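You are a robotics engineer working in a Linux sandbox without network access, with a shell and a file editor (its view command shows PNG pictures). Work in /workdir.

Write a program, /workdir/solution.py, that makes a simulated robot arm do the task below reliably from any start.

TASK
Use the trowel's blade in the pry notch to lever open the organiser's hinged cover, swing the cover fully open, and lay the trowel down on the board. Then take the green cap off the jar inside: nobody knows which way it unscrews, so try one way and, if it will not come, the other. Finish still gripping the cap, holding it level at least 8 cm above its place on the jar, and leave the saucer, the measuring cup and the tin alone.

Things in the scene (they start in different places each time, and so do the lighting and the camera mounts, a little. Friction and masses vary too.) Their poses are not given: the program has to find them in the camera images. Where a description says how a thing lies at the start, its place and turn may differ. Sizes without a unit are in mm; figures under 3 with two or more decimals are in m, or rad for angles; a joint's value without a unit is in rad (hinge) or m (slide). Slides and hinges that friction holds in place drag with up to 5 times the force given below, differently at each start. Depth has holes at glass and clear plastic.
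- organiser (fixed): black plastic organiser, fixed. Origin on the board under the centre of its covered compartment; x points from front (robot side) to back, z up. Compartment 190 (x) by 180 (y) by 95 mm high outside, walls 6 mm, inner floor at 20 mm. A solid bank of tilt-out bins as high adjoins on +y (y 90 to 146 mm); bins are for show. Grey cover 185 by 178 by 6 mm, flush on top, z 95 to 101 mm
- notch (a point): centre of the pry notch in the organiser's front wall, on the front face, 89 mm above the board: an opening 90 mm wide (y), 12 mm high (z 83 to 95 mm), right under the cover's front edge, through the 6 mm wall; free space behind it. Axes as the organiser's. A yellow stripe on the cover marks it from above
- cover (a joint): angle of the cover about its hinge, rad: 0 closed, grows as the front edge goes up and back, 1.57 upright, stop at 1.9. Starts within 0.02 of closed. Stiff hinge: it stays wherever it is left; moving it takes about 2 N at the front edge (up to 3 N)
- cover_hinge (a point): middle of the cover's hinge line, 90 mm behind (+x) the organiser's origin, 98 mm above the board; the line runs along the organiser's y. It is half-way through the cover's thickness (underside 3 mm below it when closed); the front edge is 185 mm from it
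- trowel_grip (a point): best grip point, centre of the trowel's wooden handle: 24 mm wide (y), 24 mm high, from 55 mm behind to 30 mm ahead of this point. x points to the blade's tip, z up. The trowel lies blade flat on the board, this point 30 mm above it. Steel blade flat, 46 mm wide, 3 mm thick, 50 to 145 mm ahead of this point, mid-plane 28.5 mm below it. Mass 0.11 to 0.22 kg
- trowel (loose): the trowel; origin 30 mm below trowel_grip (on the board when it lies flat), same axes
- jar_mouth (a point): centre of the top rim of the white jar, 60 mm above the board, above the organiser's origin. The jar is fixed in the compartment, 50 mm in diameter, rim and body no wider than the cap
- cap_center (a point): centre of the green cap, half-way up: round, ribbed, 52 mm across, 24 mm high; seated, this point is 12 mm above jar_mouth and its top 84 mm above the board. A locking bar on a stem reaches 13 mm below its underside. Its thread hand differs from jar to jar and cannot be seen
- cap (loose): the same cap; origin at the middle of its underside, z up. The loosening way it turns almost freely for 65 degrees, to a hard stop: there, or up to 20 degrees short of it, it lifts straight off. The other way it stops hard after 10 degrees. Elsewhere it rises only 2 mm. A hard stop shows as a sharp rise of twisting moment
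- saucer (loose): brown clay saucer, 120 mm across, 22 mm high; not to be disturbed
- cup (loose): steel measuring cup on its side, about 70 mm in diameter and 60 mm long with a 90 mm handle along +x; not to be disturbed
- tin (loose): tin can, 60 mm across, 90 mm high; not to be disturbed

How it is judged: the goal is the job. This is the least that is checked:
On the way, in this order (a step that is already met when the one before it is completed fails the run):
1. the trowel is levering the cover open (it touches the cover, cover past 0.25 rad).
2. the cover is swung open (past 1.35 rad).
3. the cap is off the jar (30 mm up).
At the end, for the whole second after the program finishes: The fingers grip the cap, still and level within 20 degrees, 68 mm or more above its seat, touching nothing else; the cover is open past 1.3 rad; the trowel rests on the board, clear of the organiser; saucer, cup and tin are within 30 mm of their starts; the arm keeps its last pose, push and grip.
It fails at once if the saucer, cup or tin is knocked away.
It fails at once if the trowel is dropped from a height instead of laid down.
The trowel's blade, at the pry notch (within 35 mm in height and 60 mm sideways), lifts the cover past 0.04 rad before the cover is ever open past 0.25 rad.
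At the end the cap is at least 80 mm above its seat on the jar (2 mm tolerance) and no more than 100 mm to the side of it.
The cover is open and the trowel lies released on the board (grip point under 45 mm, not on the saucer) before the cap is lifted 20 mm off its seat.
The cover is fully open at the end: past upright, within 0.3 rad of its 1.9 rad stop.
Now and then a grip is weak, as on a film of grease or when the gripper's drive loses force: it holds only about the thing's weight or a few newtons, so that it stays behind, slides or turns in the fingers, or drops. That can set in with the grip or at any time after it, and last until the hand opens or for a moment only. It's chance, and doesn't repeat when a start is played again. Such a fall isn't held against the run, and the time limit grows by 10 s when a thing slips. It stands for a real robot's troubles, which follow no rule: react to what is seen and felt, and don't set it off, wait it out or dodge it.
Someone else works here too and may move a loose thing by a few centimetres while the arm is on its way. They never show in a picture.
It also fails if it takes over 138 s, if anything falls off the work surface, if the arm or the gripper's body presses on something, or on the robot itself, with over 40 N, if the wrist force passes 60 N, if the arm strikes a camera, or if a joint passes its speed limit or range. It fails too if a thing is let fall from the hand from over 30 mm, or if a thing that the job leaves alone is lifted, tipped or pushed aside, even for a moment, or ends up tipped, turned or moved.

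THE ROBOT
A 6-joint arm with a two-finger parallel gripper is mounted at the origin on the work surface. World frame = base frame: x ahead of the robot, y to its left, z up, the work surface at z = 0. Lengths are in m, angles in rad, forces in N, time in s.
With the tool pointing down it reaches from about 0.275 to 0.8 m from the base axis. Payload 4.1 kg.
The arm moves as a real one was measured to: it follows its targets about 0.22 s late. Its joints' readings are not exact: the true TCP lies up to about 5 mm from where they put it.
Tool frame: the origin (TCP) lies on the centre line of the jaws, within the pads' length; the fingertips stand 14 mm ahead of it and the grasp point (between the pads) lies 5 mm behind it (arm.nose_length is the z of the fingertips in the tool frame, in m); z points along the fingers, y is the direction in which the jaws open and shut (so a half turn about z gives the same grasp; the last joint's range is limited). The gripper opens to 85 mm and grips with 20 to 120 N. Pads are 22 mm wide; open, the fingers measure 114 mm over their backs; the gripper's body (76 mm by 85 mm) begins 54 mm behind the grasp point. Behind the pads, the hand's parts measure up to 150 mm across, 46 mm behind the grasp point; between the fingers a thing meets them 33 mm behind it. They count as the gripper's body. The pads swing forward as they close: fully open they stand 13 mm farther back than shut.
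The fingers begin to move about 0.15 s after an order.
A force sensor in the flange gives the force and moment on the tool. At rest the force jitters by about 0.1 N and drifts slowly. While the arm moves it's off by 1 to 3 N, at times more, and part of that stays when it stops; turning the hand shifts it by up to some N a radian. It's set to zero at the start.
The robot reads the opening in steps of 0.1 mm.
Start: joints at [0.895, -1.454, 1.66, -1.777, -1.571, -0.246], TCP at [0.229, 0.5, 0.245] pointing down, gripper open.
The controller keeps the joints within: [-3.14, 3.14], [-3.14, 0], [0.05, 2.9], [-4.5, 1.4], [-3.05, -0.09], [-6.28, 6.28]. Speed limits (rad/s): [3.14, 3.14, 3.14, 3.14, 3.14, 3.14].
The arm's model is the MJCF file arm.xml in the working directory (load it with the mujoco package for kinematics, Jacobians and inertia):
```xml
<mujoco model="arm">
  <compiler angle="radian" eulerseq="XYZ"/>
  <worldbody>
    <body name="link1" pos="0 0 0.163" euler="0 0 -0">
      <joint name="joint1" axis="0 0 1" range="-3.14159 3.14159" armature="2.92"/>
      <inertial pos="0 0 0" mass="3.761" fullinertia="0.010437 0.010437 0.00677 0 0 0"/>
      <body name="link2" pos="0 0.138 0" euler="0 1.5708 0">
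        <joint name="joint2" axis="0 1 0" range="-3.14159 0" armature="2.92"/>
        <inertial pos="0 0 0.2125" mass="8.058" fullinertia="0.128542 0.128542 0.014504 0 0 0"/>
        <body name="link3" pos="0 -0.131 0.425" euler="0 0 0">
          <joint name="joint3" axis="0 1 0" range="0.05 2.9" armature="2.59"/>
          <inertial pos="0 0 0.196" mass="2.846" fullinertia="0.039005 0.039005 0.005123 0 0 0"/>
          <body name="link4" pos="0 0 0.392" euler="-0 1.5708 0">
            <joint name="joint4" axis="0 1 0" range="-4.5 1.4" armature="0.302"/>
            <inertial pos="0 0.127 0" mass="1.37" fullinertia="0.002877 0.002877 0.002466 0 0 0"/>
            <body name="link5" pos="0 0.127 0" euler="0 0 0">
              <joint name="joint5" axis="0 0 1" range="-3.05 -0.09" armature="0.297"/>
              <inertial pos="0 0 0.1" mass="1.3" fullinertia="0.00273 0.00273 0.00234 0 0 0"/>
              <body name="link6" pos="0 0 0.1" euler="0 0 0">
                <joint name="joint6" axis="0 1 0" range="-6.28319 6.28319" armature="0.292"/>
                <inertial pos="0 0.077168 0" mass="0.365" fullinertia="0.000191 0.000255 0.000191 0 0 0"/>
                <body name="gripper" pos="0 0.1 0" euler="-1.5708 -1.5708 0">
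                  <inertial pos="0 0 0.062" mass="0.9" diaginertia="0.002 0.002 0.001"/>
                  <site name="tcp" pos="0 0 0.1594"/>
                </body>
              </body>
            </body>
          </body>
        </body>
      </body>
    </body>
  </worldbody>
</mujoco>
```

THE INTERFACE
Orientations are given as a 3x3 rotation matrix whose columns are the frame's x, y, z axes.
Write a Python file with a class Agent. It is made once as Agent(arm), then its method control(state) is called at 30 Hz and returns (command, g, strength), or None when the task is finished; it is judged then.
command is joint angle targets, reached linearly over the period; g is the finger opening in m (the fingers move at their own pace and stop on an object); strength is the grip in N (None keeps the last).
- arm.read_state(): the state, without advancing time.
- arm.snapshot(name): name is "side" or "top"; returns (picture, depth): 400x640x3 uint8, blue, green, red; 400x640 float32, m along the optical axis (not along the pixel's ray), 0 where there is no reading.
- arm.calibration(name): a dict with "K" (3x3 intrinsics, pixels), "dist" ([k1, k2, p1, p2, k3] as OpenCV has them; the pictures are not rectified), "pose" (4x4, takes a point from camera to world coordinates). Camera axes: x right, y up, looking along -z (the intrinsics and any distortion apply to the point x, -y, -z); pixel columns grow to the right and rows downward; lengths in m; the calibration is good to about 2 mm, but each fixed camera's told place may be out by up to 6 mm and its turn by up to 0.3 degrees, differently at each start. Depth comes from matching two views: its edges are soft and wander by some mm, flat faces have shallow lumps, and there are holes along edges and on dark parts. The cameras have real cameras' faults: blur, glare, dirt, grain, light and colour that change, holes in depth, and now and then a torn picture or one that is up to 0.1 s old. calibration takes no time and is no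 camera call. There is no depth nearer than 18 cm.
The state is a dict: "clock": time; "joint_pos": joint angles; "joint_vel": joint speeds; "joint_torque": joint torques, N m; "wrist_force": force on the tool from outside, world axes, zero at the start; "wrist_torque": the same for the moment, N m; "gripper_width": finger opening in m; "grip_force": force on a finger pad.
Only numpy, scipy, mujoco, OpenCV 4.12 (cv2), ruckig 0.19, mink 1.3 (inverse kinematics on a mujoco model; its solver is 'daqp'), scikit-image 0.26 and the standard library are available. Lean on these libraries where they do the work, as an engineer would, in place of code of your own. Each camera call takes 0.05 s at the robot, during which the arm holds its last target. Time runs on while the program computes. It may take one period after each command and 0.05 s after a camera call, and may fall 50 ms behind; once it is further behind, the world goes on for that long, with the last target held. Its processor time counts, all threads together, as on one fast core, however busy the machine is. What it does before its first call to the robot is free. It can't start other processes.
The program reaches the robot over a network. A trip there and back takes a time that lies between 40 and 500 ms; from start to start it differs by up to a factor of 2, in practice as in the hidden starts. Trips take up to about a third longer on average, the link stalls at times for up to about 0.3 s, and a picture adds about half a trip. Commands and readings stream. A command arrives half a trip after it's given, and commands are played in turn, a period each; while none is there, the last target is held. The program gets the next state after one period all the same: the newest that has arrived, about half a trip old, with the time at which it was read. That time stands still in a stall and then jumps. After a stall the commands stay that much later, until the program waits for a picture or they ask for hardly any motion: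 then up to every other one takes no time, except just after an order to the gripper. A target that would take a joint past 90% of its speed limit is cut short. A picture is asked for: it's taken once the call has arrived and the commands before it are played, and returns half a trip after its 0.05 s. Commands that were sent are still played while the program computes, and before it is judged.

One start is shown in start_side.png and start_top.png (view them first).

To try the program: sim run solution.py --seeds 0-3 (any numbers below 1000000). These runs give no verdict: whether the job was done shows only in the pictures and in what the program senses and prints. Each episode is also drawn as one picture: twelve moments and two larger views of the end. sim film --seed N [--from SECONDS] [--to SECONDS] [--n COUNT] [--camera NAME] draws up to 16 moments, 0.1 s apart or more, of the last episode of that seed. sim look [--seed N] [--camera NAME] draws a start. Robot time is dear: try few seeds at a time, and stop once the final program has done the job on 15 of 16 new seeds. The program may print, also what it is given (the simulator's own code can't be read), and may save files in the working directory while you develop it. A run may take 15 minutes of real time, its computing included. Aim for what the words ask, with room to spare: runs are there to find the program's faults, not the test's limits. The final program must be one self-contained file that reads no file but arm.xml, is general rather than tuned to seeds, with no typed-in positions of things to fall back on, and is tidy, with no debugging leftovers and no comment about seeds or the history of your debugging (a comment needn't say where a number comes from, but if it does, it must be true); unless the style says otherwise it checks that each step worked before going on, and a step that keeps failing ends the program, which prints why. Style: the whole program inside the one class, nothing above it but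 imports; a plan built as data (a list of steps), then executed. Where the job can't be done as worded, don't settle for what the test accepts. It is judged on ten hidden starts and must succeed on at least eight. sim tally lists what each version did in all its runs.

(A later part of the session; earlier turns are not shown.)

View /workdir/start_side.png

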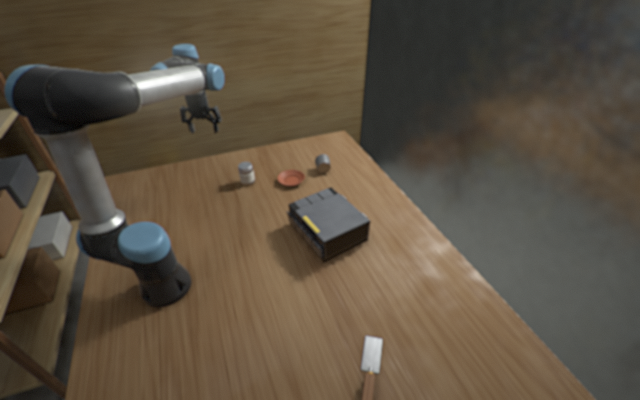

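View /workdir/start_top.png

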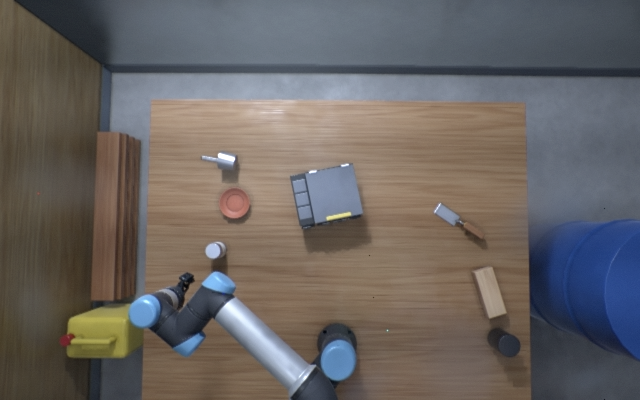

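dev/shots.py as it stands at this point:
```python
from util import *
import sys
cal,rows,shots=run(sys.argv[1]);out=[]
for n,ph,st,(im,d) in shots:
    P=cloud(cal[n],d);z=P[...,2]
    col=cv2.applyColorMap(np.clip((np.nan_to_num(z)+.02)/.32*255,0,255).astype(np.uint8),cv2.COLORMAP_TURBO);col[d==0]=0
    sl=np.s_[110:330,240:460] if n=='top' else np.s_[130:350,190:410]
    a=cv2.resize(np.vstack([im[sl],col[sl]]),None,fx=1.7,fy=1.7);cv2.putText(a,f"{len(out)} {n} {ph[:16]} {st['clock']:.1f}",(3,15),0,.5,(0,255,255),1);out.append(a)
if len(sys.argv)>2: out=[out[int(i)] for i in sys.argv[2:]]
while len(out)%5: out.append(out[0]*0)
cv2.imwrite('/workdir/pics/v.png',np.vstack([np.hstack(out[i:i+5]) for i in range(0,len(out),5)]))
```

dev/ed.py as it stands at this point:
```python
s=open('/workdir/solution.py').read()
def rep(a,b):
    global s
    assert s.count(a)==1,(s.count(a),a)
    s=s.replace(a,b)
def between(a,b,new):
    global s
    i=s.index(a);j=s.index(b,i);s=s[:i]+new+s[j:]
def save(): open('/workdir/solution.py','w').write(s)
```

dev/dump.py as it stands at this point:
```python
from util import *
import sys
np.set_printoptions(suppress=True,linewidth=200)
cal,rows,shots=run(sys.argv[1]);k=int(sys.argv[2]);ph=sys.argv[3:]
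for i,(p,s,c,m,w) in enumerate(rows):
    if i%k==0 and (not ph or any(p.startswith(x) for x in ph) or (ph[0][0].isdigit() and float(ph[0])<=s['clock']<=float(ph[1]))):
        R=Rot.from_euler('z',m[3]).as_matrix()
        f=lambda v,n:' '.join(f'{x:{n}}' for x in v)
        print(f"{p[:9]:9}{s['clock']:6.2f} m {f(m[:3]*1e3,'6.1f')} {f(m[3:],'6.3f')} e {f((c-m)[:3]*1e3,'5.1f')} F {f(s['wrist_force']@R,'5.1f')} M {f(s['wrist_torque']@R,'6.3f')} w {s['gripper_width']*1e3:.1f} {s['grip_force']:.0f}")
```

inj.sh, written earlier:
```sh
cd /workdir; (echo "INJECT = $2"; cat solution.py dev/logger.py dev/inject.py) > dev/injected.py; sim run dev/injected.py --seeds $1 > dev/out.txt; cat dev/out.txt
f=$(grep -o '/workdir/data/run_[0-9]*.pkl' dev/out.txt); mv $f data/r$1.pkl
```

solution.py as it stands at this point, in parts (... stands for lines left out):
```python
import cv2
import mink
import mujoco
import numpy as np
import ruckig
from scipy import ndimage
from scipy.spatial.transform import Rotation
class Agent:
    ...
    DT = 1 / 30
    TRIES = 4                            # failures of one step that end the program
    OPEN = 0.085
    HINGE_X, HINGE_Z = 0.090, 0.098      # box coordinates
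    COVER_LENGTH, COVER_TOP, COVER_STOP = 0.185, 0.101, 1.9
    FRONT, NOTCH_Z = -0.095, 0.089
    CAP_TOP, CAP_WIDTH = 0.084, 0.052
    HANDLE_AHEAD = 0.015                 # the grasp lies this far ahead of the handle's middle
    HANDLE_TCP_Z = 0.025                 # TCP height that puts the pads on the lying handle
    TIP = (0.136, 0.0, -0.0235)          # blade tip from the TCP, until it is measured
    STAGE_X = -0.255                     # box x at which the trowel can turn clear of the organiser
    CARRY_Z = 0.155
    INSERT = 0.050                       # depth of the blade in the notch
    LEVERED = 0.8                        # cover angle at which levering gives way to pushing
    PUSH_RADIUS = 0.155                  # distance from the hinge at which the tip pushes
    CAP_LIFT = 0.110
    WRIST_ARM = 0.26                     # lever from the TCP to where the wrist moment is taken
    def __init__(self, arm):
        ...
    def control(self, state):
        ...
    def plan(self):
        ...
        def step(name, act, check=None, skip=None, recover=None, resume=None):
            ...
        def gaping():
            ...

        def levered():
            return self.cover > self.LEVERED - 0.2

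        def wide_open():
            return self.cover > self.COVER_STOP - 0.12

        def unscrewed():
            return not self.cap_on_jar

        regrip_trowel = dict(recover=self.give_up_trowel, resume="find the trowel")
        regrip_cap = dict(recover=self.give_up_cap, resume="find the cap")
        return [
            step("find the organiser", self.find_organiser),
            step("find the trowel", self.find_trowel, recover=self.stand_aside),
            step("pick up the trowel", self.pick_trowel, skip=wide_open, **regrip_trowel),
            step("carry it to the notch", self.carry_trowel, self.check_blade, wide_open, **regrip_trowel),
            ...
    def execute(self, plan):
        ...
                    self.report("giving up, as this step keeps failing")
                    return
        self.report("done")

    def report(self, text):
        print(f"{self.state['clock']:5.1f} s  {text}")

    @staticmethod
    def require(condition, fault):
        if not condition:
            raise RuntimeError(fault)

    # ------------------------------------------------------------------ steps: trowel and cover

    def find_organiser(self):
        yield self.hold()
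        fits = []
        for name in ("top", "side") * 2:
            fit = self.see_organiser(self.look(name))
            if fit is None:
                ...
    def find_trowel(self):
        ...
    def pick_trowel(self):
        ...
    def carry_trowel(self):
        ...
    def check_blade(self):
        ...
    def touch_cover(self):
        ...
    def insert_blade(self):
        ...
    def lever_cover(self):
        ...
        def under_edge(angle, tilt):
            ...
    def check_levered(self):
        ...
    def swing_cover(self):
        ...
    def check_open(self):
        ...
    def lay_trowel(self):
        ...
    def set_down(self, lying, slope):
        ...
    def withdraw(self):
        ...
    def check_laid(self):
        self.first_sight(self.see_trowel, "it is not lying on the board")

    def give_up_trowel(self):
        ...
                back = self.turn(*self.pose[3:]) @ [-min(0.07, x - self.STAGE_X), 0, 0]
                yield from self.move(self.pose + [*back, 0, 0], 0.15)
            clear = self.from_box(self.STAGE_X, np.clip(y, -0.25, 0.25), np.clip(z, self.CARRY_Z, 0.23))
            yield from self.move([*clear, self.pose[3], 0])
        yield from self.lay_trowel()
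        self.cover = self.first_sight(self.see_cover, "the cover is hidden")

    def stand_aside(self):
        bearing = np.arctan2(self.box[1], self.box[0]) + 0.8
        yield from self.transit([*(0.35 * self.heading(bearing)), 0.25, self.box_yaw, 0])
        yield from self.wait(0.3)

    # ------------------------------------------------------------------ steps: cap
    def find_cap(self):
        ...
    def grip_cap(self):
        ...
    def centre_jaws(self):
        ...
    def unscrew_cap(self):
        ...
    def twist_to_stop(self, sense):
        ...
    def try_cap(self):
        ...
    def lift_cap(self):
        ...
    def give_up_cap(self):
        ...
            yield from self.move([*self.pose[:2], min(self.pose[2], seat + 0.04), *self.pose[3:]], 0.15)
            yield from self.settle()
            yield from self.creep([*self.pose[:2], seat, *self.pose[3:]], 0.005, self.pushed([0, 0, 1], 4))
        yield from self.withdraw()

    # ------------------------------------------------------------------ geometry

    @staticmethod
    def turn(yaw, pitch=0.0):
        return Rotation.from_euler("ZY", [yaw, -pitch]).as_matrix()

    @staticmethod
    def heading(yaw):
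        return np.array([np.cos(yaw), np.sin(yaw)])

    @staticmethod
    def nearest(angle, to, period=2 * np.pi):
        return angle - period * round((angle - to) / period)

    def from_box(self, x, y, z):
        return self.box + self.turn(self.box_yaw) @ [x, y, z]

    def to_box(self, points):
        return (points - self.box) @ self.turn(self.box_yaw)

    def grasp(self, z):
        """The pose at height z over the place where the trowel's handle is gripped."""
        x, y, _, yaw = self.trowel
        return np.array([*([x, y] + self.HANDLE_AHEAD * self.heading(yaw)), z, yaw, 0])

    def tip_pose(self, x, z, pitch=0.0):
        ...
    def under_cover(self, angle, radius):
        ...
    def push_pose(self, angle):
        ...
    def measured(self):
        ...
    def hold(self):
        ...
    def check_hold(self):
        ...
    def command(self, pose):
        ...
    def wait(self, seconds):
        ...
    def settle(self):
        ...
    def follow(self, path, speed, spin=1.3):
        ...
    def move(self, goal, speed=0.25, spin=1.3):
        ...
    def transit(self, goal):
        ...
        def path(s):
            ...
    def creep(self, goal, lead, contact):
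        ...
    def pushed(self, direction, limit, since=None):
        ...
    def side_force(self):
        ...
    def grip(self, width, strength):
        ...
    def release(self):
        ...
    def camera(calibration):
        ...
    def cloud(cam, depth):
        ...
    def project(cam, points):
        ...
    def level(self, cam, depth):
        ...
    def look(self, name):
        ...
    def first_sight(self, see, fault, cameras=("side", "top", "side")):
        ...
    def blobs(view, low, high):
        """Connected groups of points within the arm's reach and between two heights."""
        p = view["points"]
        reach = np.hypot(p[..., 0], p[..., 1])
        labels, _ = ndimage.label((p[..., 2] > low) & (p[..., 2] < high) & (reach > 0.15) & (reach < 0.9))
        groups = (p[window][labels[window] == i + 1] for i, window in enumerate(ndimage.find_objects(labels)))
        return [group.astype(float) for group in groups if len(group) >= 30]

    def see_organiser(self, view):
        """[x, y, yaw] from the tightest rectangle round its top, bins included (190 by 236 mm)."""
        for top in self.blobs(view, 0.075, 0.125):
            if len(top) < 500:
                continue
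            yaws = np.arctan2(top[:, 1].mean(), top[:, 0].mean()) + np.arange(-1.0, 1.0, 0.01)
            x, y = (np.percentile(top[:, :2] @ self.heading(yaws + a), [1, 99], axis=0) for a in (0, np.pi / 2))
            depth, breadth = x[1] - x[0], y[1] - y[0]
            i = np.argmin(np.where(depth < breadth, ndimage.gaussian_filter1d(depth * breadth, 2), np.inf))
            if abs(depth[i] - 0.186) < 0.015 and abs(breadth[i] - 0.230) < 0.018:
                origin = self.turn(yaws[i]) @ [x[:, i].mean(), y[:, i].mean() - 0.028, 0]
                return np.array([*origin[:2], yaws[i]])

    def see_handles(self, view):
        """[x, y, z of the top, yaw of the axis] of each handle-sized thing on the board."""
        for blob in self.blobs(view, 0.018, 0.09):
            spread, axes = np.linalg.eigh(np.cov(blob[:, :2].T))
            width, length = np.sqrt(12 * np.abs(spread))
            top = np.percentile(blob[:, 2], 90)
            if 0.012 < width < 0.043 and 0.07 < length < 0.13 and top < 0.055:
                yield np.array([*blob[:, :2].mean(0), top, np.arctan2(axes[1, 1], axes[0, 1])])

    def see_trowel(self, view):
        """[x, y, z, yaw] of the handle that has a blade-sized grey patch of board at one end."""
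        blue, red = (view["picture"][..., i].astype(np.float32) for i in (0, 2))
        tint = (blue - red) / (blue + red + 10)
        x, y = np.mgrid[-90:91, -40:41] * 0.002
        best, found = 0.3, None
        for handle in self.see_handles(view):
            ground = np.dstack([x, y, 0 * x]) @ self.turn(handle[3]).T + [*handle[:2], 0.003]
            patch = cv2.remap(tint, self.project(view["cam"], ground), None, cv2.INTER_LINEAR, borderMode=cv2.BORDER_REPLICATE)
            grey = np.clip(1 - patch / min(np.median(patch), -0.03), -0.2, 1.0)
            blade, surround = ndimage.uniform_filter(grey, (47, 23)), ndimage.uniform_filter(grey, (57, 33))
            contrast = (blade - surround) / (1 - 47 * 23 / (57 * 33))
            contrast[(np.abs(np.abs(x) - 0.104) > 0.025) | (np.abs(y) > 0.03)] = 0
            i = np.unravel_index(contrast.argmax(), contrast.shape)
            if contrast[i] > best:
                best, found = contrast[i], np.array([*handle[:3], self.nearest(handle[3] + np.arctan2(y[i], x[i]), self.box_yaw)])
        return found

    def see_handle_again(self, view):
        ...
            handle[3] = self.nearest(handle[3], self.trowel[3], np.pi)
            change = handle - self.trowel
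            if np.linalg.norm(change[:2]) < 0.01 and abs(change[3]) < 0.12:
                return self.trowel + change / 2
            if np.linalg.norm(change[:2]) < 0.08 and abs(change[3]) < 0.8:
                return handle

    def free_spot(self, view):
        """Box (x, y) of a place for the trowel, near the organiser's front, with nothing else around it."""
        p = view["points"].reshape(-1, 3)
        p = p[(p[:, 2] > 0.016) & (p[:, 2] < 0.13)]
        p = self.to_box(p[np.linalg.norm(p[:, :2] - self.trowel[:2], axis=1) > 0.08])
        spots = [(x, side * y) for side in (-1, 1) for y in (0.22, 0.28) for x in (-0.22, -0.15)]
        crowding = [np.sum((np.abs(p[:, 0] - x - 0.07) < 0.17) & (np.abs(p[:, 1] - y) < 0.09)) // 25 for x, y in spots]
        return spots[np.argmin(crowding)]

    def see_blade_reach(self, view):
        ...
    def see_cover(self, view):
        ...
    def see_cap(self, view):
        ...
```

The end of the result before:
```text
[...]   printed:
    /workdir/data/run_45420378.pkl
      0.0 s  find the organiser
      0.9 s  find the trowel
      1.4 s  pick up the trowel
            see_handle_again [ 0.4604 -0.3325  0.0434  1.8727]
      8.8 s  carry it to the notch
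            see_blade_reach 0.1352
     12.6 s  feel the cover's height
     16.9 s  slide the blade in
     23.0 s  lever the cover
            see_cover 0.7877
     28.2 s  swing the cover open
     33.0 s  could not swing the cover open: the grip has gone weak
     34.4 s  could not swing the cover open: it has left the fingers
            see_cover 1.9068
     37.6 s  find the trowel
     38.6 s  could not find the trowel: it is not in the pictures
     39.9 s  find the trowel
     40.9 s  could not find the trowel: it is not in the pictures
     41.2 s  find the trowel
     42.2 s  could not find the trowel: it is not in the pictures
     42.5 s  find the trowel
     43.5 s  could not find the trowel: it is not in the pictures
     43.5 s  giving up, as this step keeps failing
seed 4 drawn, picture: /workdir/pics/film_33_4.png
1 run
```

```bash
cd /workdir; python dev/shots.py 9 -1 -2; cp pics/v.png pics/v1.png;  python dev/shots.py 4 -1 -2; python -c "
import cv2,numpy as np
a=cv2.imread('pics/v1.png')[:,:748];b=cv2.imread('pics/v.png')[:,:748];cv2.imwrite('pics/v.png',np.hstack([a,b]))"
```

View /workdir/pics/v.png

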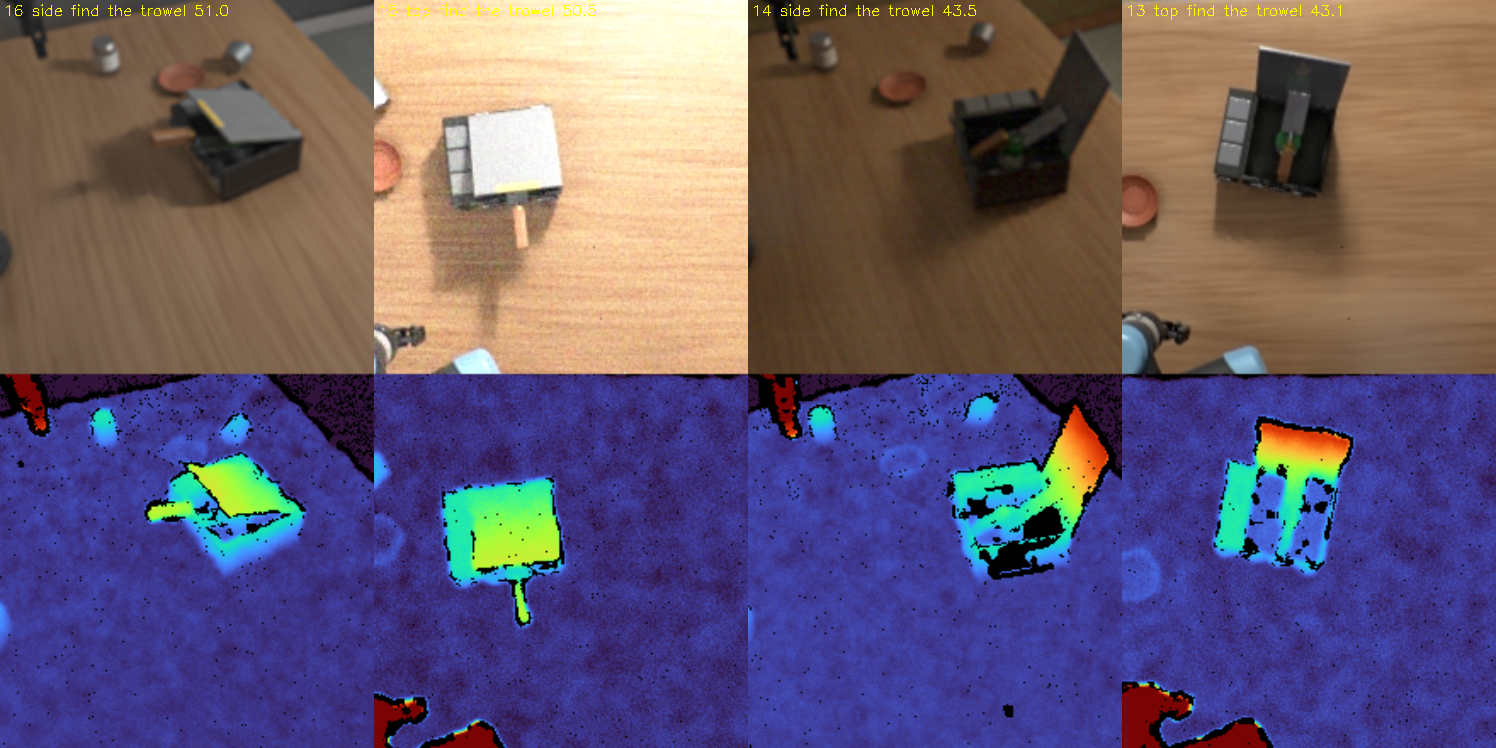

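```bash
cd /workdir; cat > dev/e5.py <<'E'
from ed import *
import ed
rep('''self.find_trowel, recover=self.stand_aside)''','''self.find_trowel, recover=self.retrieve_trowel)''')
rep('''        def unscrewed():''','''        def put_away():
            return wide_open() and self.clear_of_box(self.trowel)

        def unscrewed():''')
rep("self.pick_trowel, skip=wide_open,","self.pick_trowel, skip=put_away,")
rep("self.check_blade, wide_open,","self.check_blade, put_away,")
rep('''        self.first_sight(self.see_trowel, "it is not lying on the board")
''','''        self.trowel = self.first_sight(self.see_trowel, "it is not lying on the board")
        self.require(self.clear_of_box(self.trowel), "it lies against the organiser")
''')
rep('''    def stand_aside(self''','''    def retrieve_trowel(self):
        """Clears the view and, if the trowel has fallen onto or into the organiser, fetches it out."""
        if self.held or self.width == 0:
            yield from self.withdraw()
        yield from self.stand_aside()
        handle = self.see_stranded_handle(self.look("top"))
        if handle is None:
            return
        x = self.to_box(handle[:3])[0]
        self.require(x < self.under_cover(self.cover, self.COVER_LENGTH)[0] - 0.04, "it lies under the cover")
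        grasp = np.array([*handle[:2], max(handle[2] - 0.014, self.HANDLE_TCP_Z), handle[3], 0])
        above = np.array([*grasp[:2], max(grasp[2] + 0.05, 0.17), *grasp[3:]])
        self.width = 0.06
        yield from self.transit([*self.from_box(self.STAGE_X + 0.04, 0, above[2]), *grasp[3:]])
        yield from self.move(above)
        yield from self.move(grasp + [0, 0, 0.025, 0, 0], 0.15)
        yield from self.settle()
        yield from self.creep(grasp, 0.004, self.pushed([0, 0, 1], 5))
        yield from self.move(self.measured(), 0.05)
        yield from self.grip(0.024, 25)          # light, so that it can turn flat when it is laid down
        if x > self.FRONT:
            yield from self.move(above, 0.1)
        yield from self.move([*self.from_box(self.STAGE_X, 0, self.pose[2] + 0.02), *grasp[3:]], 0.12)
        yield from self.lay_trowel()

    def stand_aside(self''')
rep('''    def grasp(self''','''    def clear_of_box(self, trowel):
        axis = trowel[:3] + np.outer(np.linspace(-0.05, 0.155, 10), [*self.heading(trowel[3]), 0])
        return bool(np.all(np.any(np.abs(self.to_box(axis)[:, :2] - [0, 0.028]) > [0.13, 0.153], axis=1)))

    def grasp(self''')
rep('''    def free_spot(self''','''    def see_stranded_handle(self, view):
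        """[x, y, z, yaw] of a raised wooden bar at the organiser; the blade points the way it was held."""
        blue, green, red = cv2.split(cv2.blur(view["picture"].astype(np.float32), (2, 2)))
        p = self.to_box(view["points"])
        warmth = (red - blue) / (red + blue + 10)
        wooden = (warmth > 0.6 * np.median(warmth[np.abs(p[..., 2]) < 0.01])) & (red - green > 0.3 * (red - blue))
        nearby = (np.abs(p[..., 0] + 0.08) < 0.2) & (np.abs(p[..., 1]) < 0.14) & (p[..., 2] > 0.025) & (p[..., 2] < 0.2)
        labels, count = ndimage.label(ndimage.binary_opening(ndimage.binary_closing(wooden & nearby), np.ones((2, 2))))
        for i in np.argsort(-np.bincount(labels.ravel())[1:])[:3] + 1:
            bar = view["points"][(labels == i) & nearby].astype(float)
            if len(bar) > 30:
                width, length, yaw = self.extent(bar)
                if 0.01 < width < 0.035 and 0.05 < length < 0.12:
                    return np.array([*bar[:, :2].mean(0), np.median(bar[:, 2]), self.nearest(yaw, self.box_yaw, np.pi)])

    def free_spot(self''')
between("            spread, axes = np.linalg.eigh","    def see_trowel",'''            width, length, yaw = self.extent(blob)
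            top = np.percentile(blob[:, 2], 90)
            if 0.012 < width < 0.043 and 0.07 < length < 0.13 and top < 0.055:
                yield np.array([*blob[:, :2].mean(0), top, yaw])

''')
rep('''    def see_organiser(self''','''    @staticmethod
    def extent(points):
        """Width, length and yaw of the rectangle that has the points' spread in plan."""
        spread, axes = np.linalg.eigh(np.cov(points[:, :2].T))
        return *np.sqrt(12 * np.abs(spread)), np.arctan2(axes[1, 1], axes[0, 1])

    def see_organiser(self''')
save()
E
cd dev; python e5.py; cd ..; sed -e "s/if k==0 or ph.startswith.*/if n=='top':/; s/c=a.see_cap(v).*/c=a.see_stranded_handle(v);o.append(f'{c if c is None else (a.to_box(c[:3]),round(c[3]-a.box_yaw,2))}')/" dev/off2.py > dev/off3.py; python dev/off3.py 4 9 3 5 6 7 8 10 11
```

```text
4 None None (array([-0.053, -0.003,  0.071]), np.float64(-0.02)) (array([-0.055, -0.003,  0.074]), np.float64(-0.07)) (array([-0.052, -0.003,  0.073]), np.float64(-0.08)) (array([-0.049, -0.003,  0.072]), np.float64(-0.05))
9 None None None (array([-0.149,  0.004,  0.138]), np.float64(-0.12)) (array([-0.154,  0.009,  0.134]), np.float64(0.05)) (array([-0.158,  0.005,  0.133]), np.float64(-0.06)) (array([-0.164,  0.004,  0.137]), np.float64(0.15))
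3 (array([-0.101, -0.02 ,  0.059]), np.float64(1.49)) None None
5 None None None None
6 None None None None
7 None None None None None
8 None None None (array([ 0.033, -0.09 ,  0.061]), np.float64(-0.01))
10 None None None None
11 None None None None
```

```bash
cd /workdir; cat > dev/e6.py <<'E'
from ed import *
rep('''        labels, count = ndimage.label(ndimage.binary_opening''','''        outline = np.abs(self.box_distance(p)) < 0.012           # where the board's colour bleeds onto the walls
        labels, _ = ndimage.label(ndimage.binary_opening''')
rep("            if len(bar) > 30:\n","            if len(bar) > 30 and outline[labels == i].mean() < 0.6:\n")
rep('''        return bool(np.all(np.any(np.abs(self.to_box(axis)[:, :2] - [0, 0.028]) > [0.13, 0.153], axis=1)))
''','''        return self.box_distance(self.to_box(axis)).min() > 0.035
''')
rep('''    def clear_of_box(self''','''    @staticmethod
    def box_distance(points):
        """How far points in box coordinates lie outside the organiser's outline, bins included."""
        return (np.abs(points[..., :2] - [0, 0.028]) - [0.095, 0.118]).max(axis=-1)

    def clear_of_box(self''')
save()
E
cd dev; python e6.py; cd ..; python dev/off3.py 4 9 3 8; bash dev/inj.sh 9 "('lever', 2.0, 0.026, False)" | tail -n +14; bash dev/inj.sh 4 "('swing', 4.0, 0.026, False)" | sed '3,13d'; bash dev/inj.sh 5 "('lift the cap', 1.7, 0.056, False)"| sed '3,22d'
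```

```text
4 None None (array([-0.053, -0.003,  0.071]), np.float64(-0.02)) (array([-0.055, -0.003,  0.074]), np.float64(-0.07)) (array([-0.052, -0.003,  0.073]), np.float64(-0.08)) (array([-0.049, -0.003,  0.072]), np.float64(-0.05))
9 None None None (array([-0.149,  0.004,  0.138]), np.float64(-0.12)) (array([-0.154,  0.009,  0.134]), np.float64(0.05)) (array([-0.158,  0.005,  0.133]), np.float64(-0.06)) (array([-0.164,  0.004,  0.137]), np.float64(0.15))
3 None None None
8 None None None None
     25.6 s  could not lever the cover: the grip has gone weak
     27.1 s  could not lever the cover: it has left the fingers
            see_cover 0.3597
     30.0 s  find the trowel
     30.9 s  pick up the trowel
            see_handle_again [0.2371 0.0164 0.0426 0.0091]
     36.5 s  carry it to the notch
            see_blade_reach 0.1417
     37.9 s  slide the blade in
     43.7 s  lever the cover
            see_cover 0.7543
     50.4 s  swing the cover open
            see_cover 1.8592
     58.2 s  lay the trowel down
            see_trowel [ 0.3794 -0.1942  0.0443  0.1387]
     68.6 s  find the cap
            see_cap [0.5778 0.0521 0.0852]
     69.1 s  grip the cap
     79.2 s  unscrew the cap
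     79.5 s  could not unscrew the cap: the grip has gone weak
     81.5 s  find the cap
            see_cap [0.5738 0.0536 0.0863]
     82.1 s  grip the cap
     87.0 s  unscrew the cap
     94.4 s  lift the cap
     96.8 s  done
seed 9 drawn, picture: /workdir/pics/film_34_9.png
1 run
seed 4: ran (87.87 s, 0.05 s of it while the program computed)
  peaks (forces smoothed over 0.04 s; joint_speed as a share of its limit): {'wrist_N': 11.42, 'joint_speed': 0.6}
            see_cover 0.7793
     28.2 s  swing the cover open
     32.8 s  could not swing the cover open: the grip has gone weak
     34.3 s  could not swing the cover open: it has left the fingers
            see_cover 1.9009
     37.3 s  find the trowel
     38.4 s  could not find the trowel: it is not in the pictures
     62.6 s  find the trowel
     63.2 s  lay the trowel down
            see_trowel [ 0.3709 -0.1982  0.0446 -0.2734]
     63.7 s  find the cap
            see_cap [ 0.604  -0.0298  0.0836]
     64.2 s  grip the cap
     74.2 s  unscrew the cap
     83.9 s  lift the cap
     86.3 s  done
seed 4 drawn, picture: /workdir/pics/film_35_4.png
1 run
seed 5: ran (89.84 s)
  peaks (forces smoothed over 0.04 s; joint_speed as a share of its limit): {'wrist_N': 27.76, 'joint_speed': 0.66}
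     67.8 s  lift the cap
     70.2 s  could not lift the cap: the grip has gone weak
     71.7 s  could not lift the cap: it has left the fingers
     74.4 s  find the cap
            see_cap [0.5505 0.1248 0.0887]
     75.0 s  grip the cap
     83.9 s  unscrew the cap
     85.7 s  lift the cap
     88.1 s  done
seed 5 drawn, picture: /workdir/pics/film_36_5.png
1 run
```

View /workdir/pics/film_36_5.png

```bash
cd /workdir; python dev/dump.py 5 6 70 72.5;  python dev/dump.py 5 8 77 88; python dev/dump.py 9 6 53 58
```

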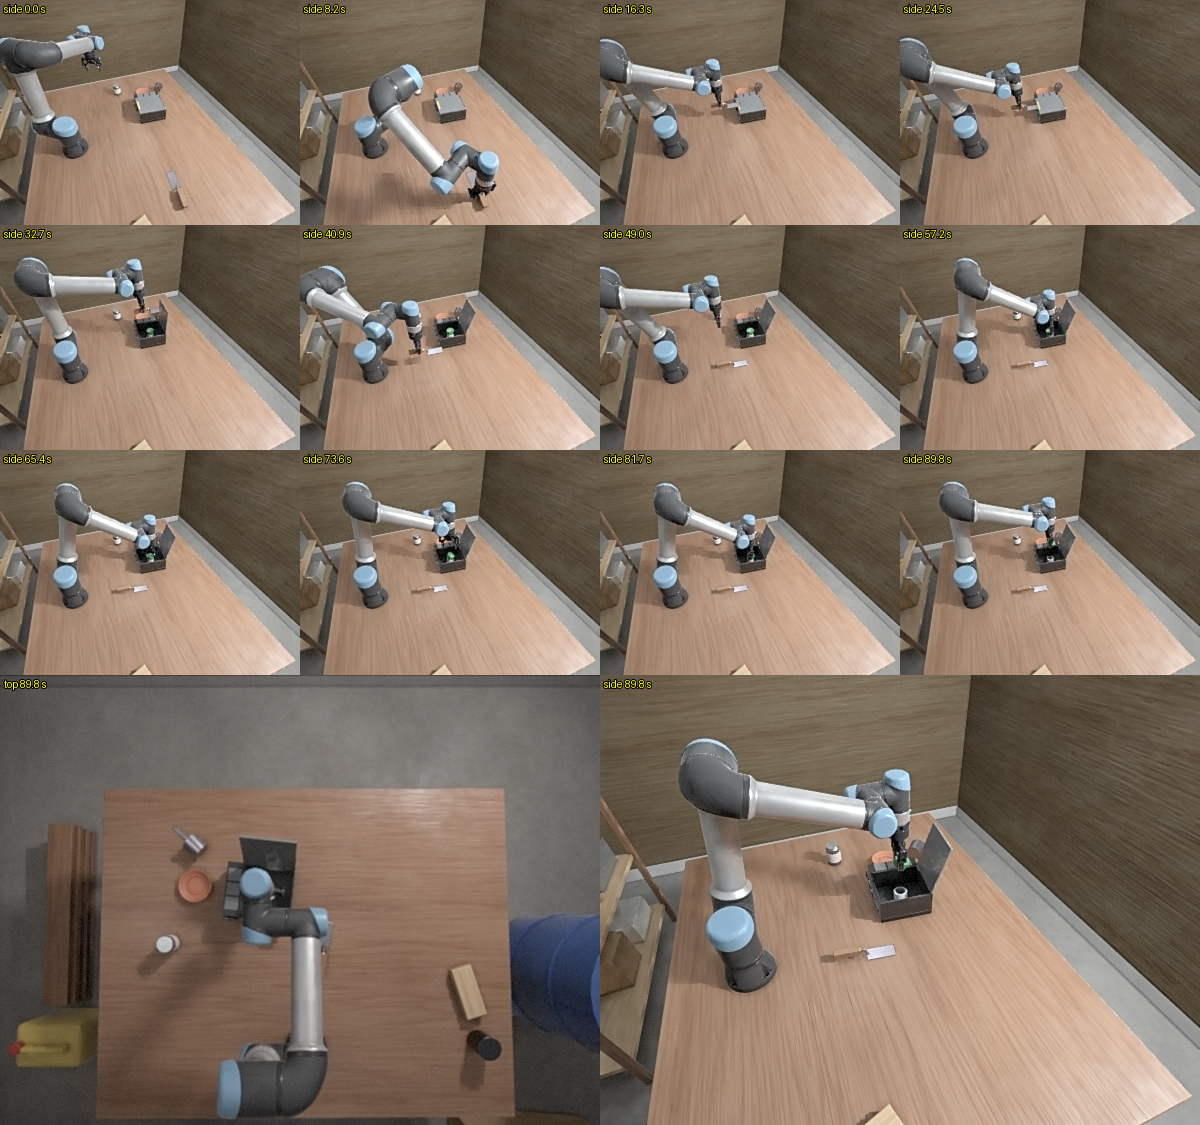

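```text
lift the  70.15 m  549.5  133.6  181.5  0.972  0.000 e  -0.2   0.1   1.5 F   0.7  -0.2   0.3 M -0.021 -0.040 -0.009 w 55.9 0
could not 70.35 m  549.4  133.6  182.7  0.972  0.000 e  -0.0   0.0  -3.2 F   0.8  -0.3   0.0 M -0.028 -0.024 -0.006 w 55.9 0
could not 70.55 m  549.4  133.6  183.0  0.972  0.000 e  -0.0   0.0 -26.2 F   0.4  -0.6  -0.0 M -0.051 -0.030  0.006 w 55.9 0
could not 70.75 m  549.4  133.7  182.7  0.972  0.000 e  -0.0  -0.0 -55.2 F   0.7  -0.6   0.2 M -0.032 -0.044  0.002 w 55.9 0
could not 70.94 m  549.5  133.7  176.2  0.972  0.000 e  -0.2  -0.0 -62.8 F   0.0  -0.7   1.0 M -0.004  0.028  0.010 w 55.9 0
could not 71.15 m  549.7  133.6  153.6  0.972  0.000 e  -0.3  -0.0 -40.6 F   0.1  -0.5   0.3 M -0.021  0.004  0.019 w 55.9 0
could not 71.33 m  549.6  133.6  130.2  0.972 -0.000 e  -0.2   0.0 -17.2 F   0.8  -0.1  -0.1 M -0.042 -0.014 -0.003 w 55.9 0
could not 71.54 m  549.4  133.6  116.5  0.972 -0.000 e  -0.0   0.0  -3.5 F   0.0  -0.9   0.1 M -0.030  0.001  0.028 w 55.9 0
could not 71.75 m  549.3  133.6  113.6  0.972 -0.000 e   0.0   0.0  -0.6 F   0.4  -0.6   0.2 M -0.014 -0.001  0.009 w 31.5 0
could not 71.94 m  549.4  134.1  113.8  0.973  0.001 e  -0.1  -0.4  -0.8 F   0.1  -0.7   0.0 M -0.062  0.009  0.011 w 2.7 0
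could not 72.15 m  549.4  133.7  113.0  0.972  0.000 e  -0.0  -0.0  -0.0 F   0.1  -0.5   0.1 M -0.024 -0.005  0.011 w 0.0 0
could not 72.35 m  549.4  133.6  113.0  0.972  0.000 e  -0.0   0.0  -0.0 F   0.1  -0.8   0.4 M -0.046 -0.006  0.005 w 24.6 0
grip the  77.22 m  549.5  133.7   92.4 -0.112 -0.000 e  -0.2  -0.0 -19.4 F   3.9  -0.8   0.3 M -0.029 -0.201 -0.095 w 85.0 0
grip the  77.51 m  549.3  133.6   75.5 -0.112 -0.000 e   0.0   0.0  -2.5 F   3.9  -0.8   0.1 M -0.034 -0.199 -0.083 w 85.0 0
grip the  77.78 m  549.4  133.6   73.2 -0.112 -0.000 e   0.0   0.0  -0.2 F   3.5  -0.6   0.3 M -0.014 -0.212 -0.117 w 76.0 0
grip the  78.01 m  549.4  133.6   73.0 -0.112  0.000 e  -0.0   0.0  -0.0 F   3.9  -0.3   0.7 M -0.007 -0.216 -0.106 w 76.0 0
grip the  78.28 m  549.4  133.7   73.0 -0.112 -0.000 e   0.0  -0.0  -0.0 F   3.7  -0.6   0.6 M -0.007 -0.221 -0.118 w 74.1 0
grip the  78.51 m  549.4  133.6   73.0 -0.112 -0.000 e   0.0   0.0  -0.0 F   3.6  -0.6   0.4 M -0.015 -0.210 -0.118 w 69.1 0
grip the  78.84 m  549.4  133.6   73.0 -0.112  0.000 e  -0.0   0.0  -0.0 F   3.5  -0.7   0.7 M -0.085 -0.202 -0.099 w 67.2 0
grip the  79.10 m  549.4  133.6   73.0 -0.112  0.000 e  -0.0   0.0  -0.0 F   3.7  -0.9   0.8 M -0.074 -0.213 -0.114 w 62.2 0
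grip the  79.36 m  549.4  133.6   73.0 -0.112  0.000 e  -0.0   0.0  -0.0 F   3.8  -0.7   0.7 M -0.037 -0.219 -0.106 w 60.7 0
grip the  79.64 m  549.4  133.6   73.0 -0.112  0.000 e  -0.0   0.0  -0.0 F   3.4  -0.5   0.5 M -0.027 -0.220 -0.105 w 55.3 0
grip the  79.90 m  549.4  133.6   73.0 -0.112  0.000 e  -0.0   0.0  -0.0 F   3.6  -0.9   1.3 M -0.098 -0.180 -0.114 w 54.6 1
grip the  80.17 m  549.5  133.6   73.2 -0.112  0.001 e  -0.2   0.0  -0.2 F   3.3  -0.5   3.5 M -0.074 -0.164 -0.127 w 52.8 20
grip the  80.44 m  549.5  133.6   73.2 -0.112  0.001 e  -0.2   0.0  -0.2 F   3.3  -0.4   3.5 M -0.074 -0.162 -0.120 w 52.8 20
grip the  80.69 m  549.5  133.6   73.2 -0.112  0.001 e  -0.2   0.0  -0.2 F   3.3  -0.7   3.5 M -0.062 -0.149 -0.116 w 52.8 20
grip the  80.97 m  549.5  133.6   73.2 -0.112  0.001 e  -0.2   0.0  -0.2 F   3.4  -0.7   3.5 M -0.077 -0.149 -0.118 w 52.8 20
grip the  81.23 m  549.5  133.6   73.2 -0.112  0.001 e  -0.2   0.0  -0.2 F   3.5  -0.7   3.6 M -0.064 -0.171 -0.116 w 52.8 20
grip the  81.51 m  549.5  133.6   73.2 -0.112  0.001 e  -0.2   0.0  -0.2 F   3.4  -0.8   3.5 M -0.061 -0.173 -0.117 w 52.8 20
grip the  81.78 m  549.5  133.6   73.2 -0.112  0.001 e  -0.2   0.0  -0.2 F   3.5  -0.6   3.6 M -0.071 -0.161 -0.109 w 52.8 20
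grip the  82.04 m  549.5  133.6   73.2 -0.112  0.001 e  -0.2   0.0  -0.2 F   3.2  -0.8   3.4 M -0.065 -0.153 -0.129 w 52.8 20
grip the  82.31 m  549.5  133.6   73.2 -0.112  0.001 e  -0.2   0.0  -0.2 F   3.3  -0.7   3.7 M -0.064 -0.157 -0.116 w 52.8 20
grip the  82.58 m  549.5  133.6   73.2 -0.112  0.001 e  -0.2   0.0  -0.2 F   3.4  -0.7   3.6 M -0.043 -0.158 -0.115 w 52.8 20
grip the  82.84 m  549.5  133.6   73.2 -0.112  0.001 e  -0.2   0.0  -0.2 F   3.4  -0.4   3.7 M -0.067 -0.168 -0.113 w 52.8 20
grip the  83.11 m  549.5  133.6   73.2 -0.112  0.001 e  -0.2   0.0  -0.2 F   3.5  -0.6   3.5 M -0.080 -0.169 -0.107 w 52.8 20
grip the  83.37 m  549.5  133.6   73.2 -0.112  0.001 e  -0.2   0.0  -0.2 F   3.4  -0.7   3.5 M -0.071 -0.150 -0.112 w 52.8 20
grip the  83.64 m  549.5  133.6   73.2 -0.112  0.001 e  -0.2   0.0  -0.2 F   3.3  -0.5   3.4 M -0.073 -0.150 -0.103 w 52.8 20
unscrew t 83.90 m  549.5  133.6   73.2 -0.112  0.001 e  -0.2   0.0   0.2 F   3.3  -0.6   3.7 M -0.064 -0.162 -0.116 w 52.8 20
unscrew t 84.17 m  549.5  133.6   73.2 -0.112  0.001 e  -0.2   0.0   3.4 F   3.3  -0.8   3.7 M -0.067 -0.176 -0.110 w 52.8 20
unscrew t 84.44 m  549.4  133.6   73.5 -0.112  0.000 e  -0.1   0.0   4.0 F   3.6  -0.9   0.6 M -0.028 -0.255 -0.095 w 52.8 21
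unscrew t 84.71 m  549.3  133.7   75.9 -0.112 -0.000 e   0.0  -0.0   3.8 F   3.4  -0.8  -0.0 M -0.030 -0.206 -0.076 w 52.8 21
unscrew t 84.97 m  549.3  133.6   77.3 -0.112 -0.000 e   0.0   0.0   4.0 F   3.6  -1.0  -0.5 M -0.059 -0.244 -0.113 w 52.8 21
unscrew t 85.23 m  549.3  133.6   79.0 -0.112 -0.000 e   0.0   0.0   3.5 F   3.7  -0.8  -0.9 M -0.056 -0.239 -0.118 w 52.8 21
unscrew t 85.50 m  549.3  133.7   80.7 -0.112 -0.000 e   0.0  -0.0   2.3 F   3.7  -0.9  -1.0 M -0.065 -0.234 -0.088 w 52.8 21
lift the  85.75 m  549.3  133.6   81.8 -0.112 -0.000 e   0.0   0.0   1.7 F   3.8  -0.5  -0.8 M -0.043 -0.230 -0.092 w 52.8 21
lift the  86.04 m  549.3  133.6   82.8 -0.112 -0.000 e   0.0  -0.0   8.4 F   3.9  -0.9  -1.1 M -0.055 -0.226 -0.098 w 52.8 21
lift the  86.31 m  549.3  133.6   83.4 -0.112 -0.000 e   0.1   0.0  14.4 F   3.7  -0.6  -1.1 M -0.062 -0.239 -0.103 w 52.8 21
lift the  86.58 m  549.3  133.6   87.6 -0.112 -0.000 e   0.1   0.0  13.9 F   3.4  -0.6  -1.3 M -0.042 -0.217 -0.087 w 52.8 21
lift the  86.84 m  549.4  133.6   95.0 -0.112 -0.000 e  -0.0   0.0  39.3 F   3.5  -0.8  -1.6 M -0.037 -0.257 -0.087 w 51.8 54
lift the  87.11 m  549.3  133.6   99.1 -0.112 -0.000 e   0.1   0.0  73.4 F   3.4  -0.8  -1.5 M -0.073 -0.216 -0.088 w 51.4 52
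lift the  87.38 m  549.4  133.6  120.7 -0.112 -0.001 e  -0.1   0.0  62.3 F   3.3  -1.2  -0.5 M -0.066 -0.194 -0.068 w 51.4 52
lift the  87.64 m  549.7  133.6  157.3 -0.112  0.000 e  -0.4  -0.0  25.7 F   2.8  -0.8  -0.7 M -0.060 -0.195 -0.098 w 51.4 52
lift the  87.91 m  549.5  133.7  179.1 -0.112  0.000 e  -0.2  -0.0   3.9 F   3.8  -1.1  -1.0 M -0.079 -0.237 -0.096 w 51.4 52
swing the 53.10 m  523.3   46.2  260.1  0.148  0.110 e  28.9   4.4  -1.7 F  -5.0  -1.9  -2.0 M  0.008  0.951  0.022 w 22.3 118
swing the 53.31 m  540.6   48.8  259.8  0.148  0.101 e  11.6   1.8  -1.4 F  -5.2  -2.1  -2.3 M -0.027  0.829  0.016 w 22.3 118
swing the 53.51 m  549.3   50.2  258.6  0.148  0.099 e   2.9   0.5  -0.2 F  -5.1  -2.2  -1.9 M -0.018  0.797  0.005 w 22.3 118
swing the 53.72 m  551.5   50.5  258.2  0.148  0.099 e   1.1   0.2   0.0 F  -5.1  -2.3  -1.6 M -0.032  0.823  0.011 w 22.3 118
swing the 53.90 m  551.9   50.6  258.2  0.148  0.099 e   2.2   0.3  -0.4 F  -5.0  -2.1  -1.4 M -0.034  0.820  0.016 w 22.3 118
swing the 54.11 m  552.0   50.6  258.1  0.148  0.099 e   2.4   0.4  -0.5 F  -5.2  -2.0  -1.1 M  0.004  0.835  0.028 w 22.3 118
swing the 54.32 m  552.9   50.7  257.9  0.148  0.099 e   2.4   0.4  -0.5 F  -5.4  -2.1  -0.9 M -0.010  0.810  0.016 w 22.3 118
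swing the 54.51 m  553.8   50.9  257.6  0.148  0.099 e   2.4   0.4  -0.5 F  -4.9  -1.7  -1.2 M -0.036  0.789  0.017 w 22.3 118
swing the 54.72 m  554.5   51.0  257.3  0.148  0.099 e   2.4   0.4  -0.5 F  -5.1  -2.0  -1.2 M -0.038  0.785  0.018 w 22.3 118
swing the 54.92 m  555.4   51.1  257.1  0.148  0.099 e   2.4   0.4  -0.5 F  -5.1  -2.1  -1.3 M -0.041  0.762 -0.001 w 22.3 118
swing the 55.09 m  556.2   51.2  256.8  0.148  0.099 e   2.4   0.4  -0.5 F  -5.1  -2.5  -1.2 M -0.046  0.747  0.013 w 22.3 118
swing the 55.30 m  557.0   51.3  256.5  0.148  0.099 e   2.4   0.4  -0.5 F  -4.8  -2.3  -1.2 M -0.065  0.735  0.014 w 22.3 118
swing the 55.52 m  557.9   51.5  256.3  0.148  0.099 e   2.4   0.4  -0.5 F  -4.7  -2.0  -0.9 M -0.054  0.741 -0.009 w 22.3 118
swing the 55.72 m  558.8   51.6  256.0  0.148  0.099 e   2.4   0.4  -0.6 F  -4.8  -2.1  -1.1 M -0.069  0.725 -0.026 w 22.3 118
swing the 55.91 m  559.6   51.7  255.7  0.148  0.099 e   2.4   0.4  -0.6 F  -4.9  -2.7  -0.9 M -0.070  0.724 -0.012 w 22.3 118
swing the 56.12 m  560.4   51.8  255.5  0.148  0.099 e   2.4   0.4  -0.6 F  -4.9  -2.1  -1.4 M -0.083  0.724 -0.028 w 22.3 118
swing the 56.31 m  561.2   51.9  255.2  0.148  0.099 e   2.4   0.4  -0.6 F  -5.3  -2.5  -0.8 M -0.082  0.714 -0.010 w 22.3 118
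swing the 56.51 m  561.7   52.0  254.8  0.148  0.098 e   1.9   0.3  -0.4 F -12.7  -2.1   0.6 M -0.039  2.463 -0.045 w 22.3 118
swing the 56.69 m  562.0   52.1  254.5  0.148  0.097 e -22.0  -3.3  -5.5 F -21.6  -1.6   2.8 M  0.012  4.391 -0.039 w 22.3 118
swing the 56.91 m  562.2   52.1  254.2  0.147  0.096 e -77.9 -11.6 -17.7 F -29.1  -1.6   4.9 M  0.097  6.086 -0.024 w 22.3 119
swing the 57.11 m  556.5   51.2  252.8  0.148  0.096 e -130.0 -19.3 -29.5 F  -0.9  -2.1  -1.1 M  0.009  0.106  0.055 w 22.3 118
swing the 57.32 m  519.7   45.4  244.7  0.148  0.077 e -141.5 -20.7 -32.4 F  -2.6  -2.0  -1.8 M  0.021  0.154  0.067 w 22.3 118
swing the 57.51 m  468.8   37.4  233.8  0.148  0.051 e -100.9 -14.3 -23.8 F  -1.2  -1.2  -1.3 M  0.010  0.161  0.046 w 22.3 118
```

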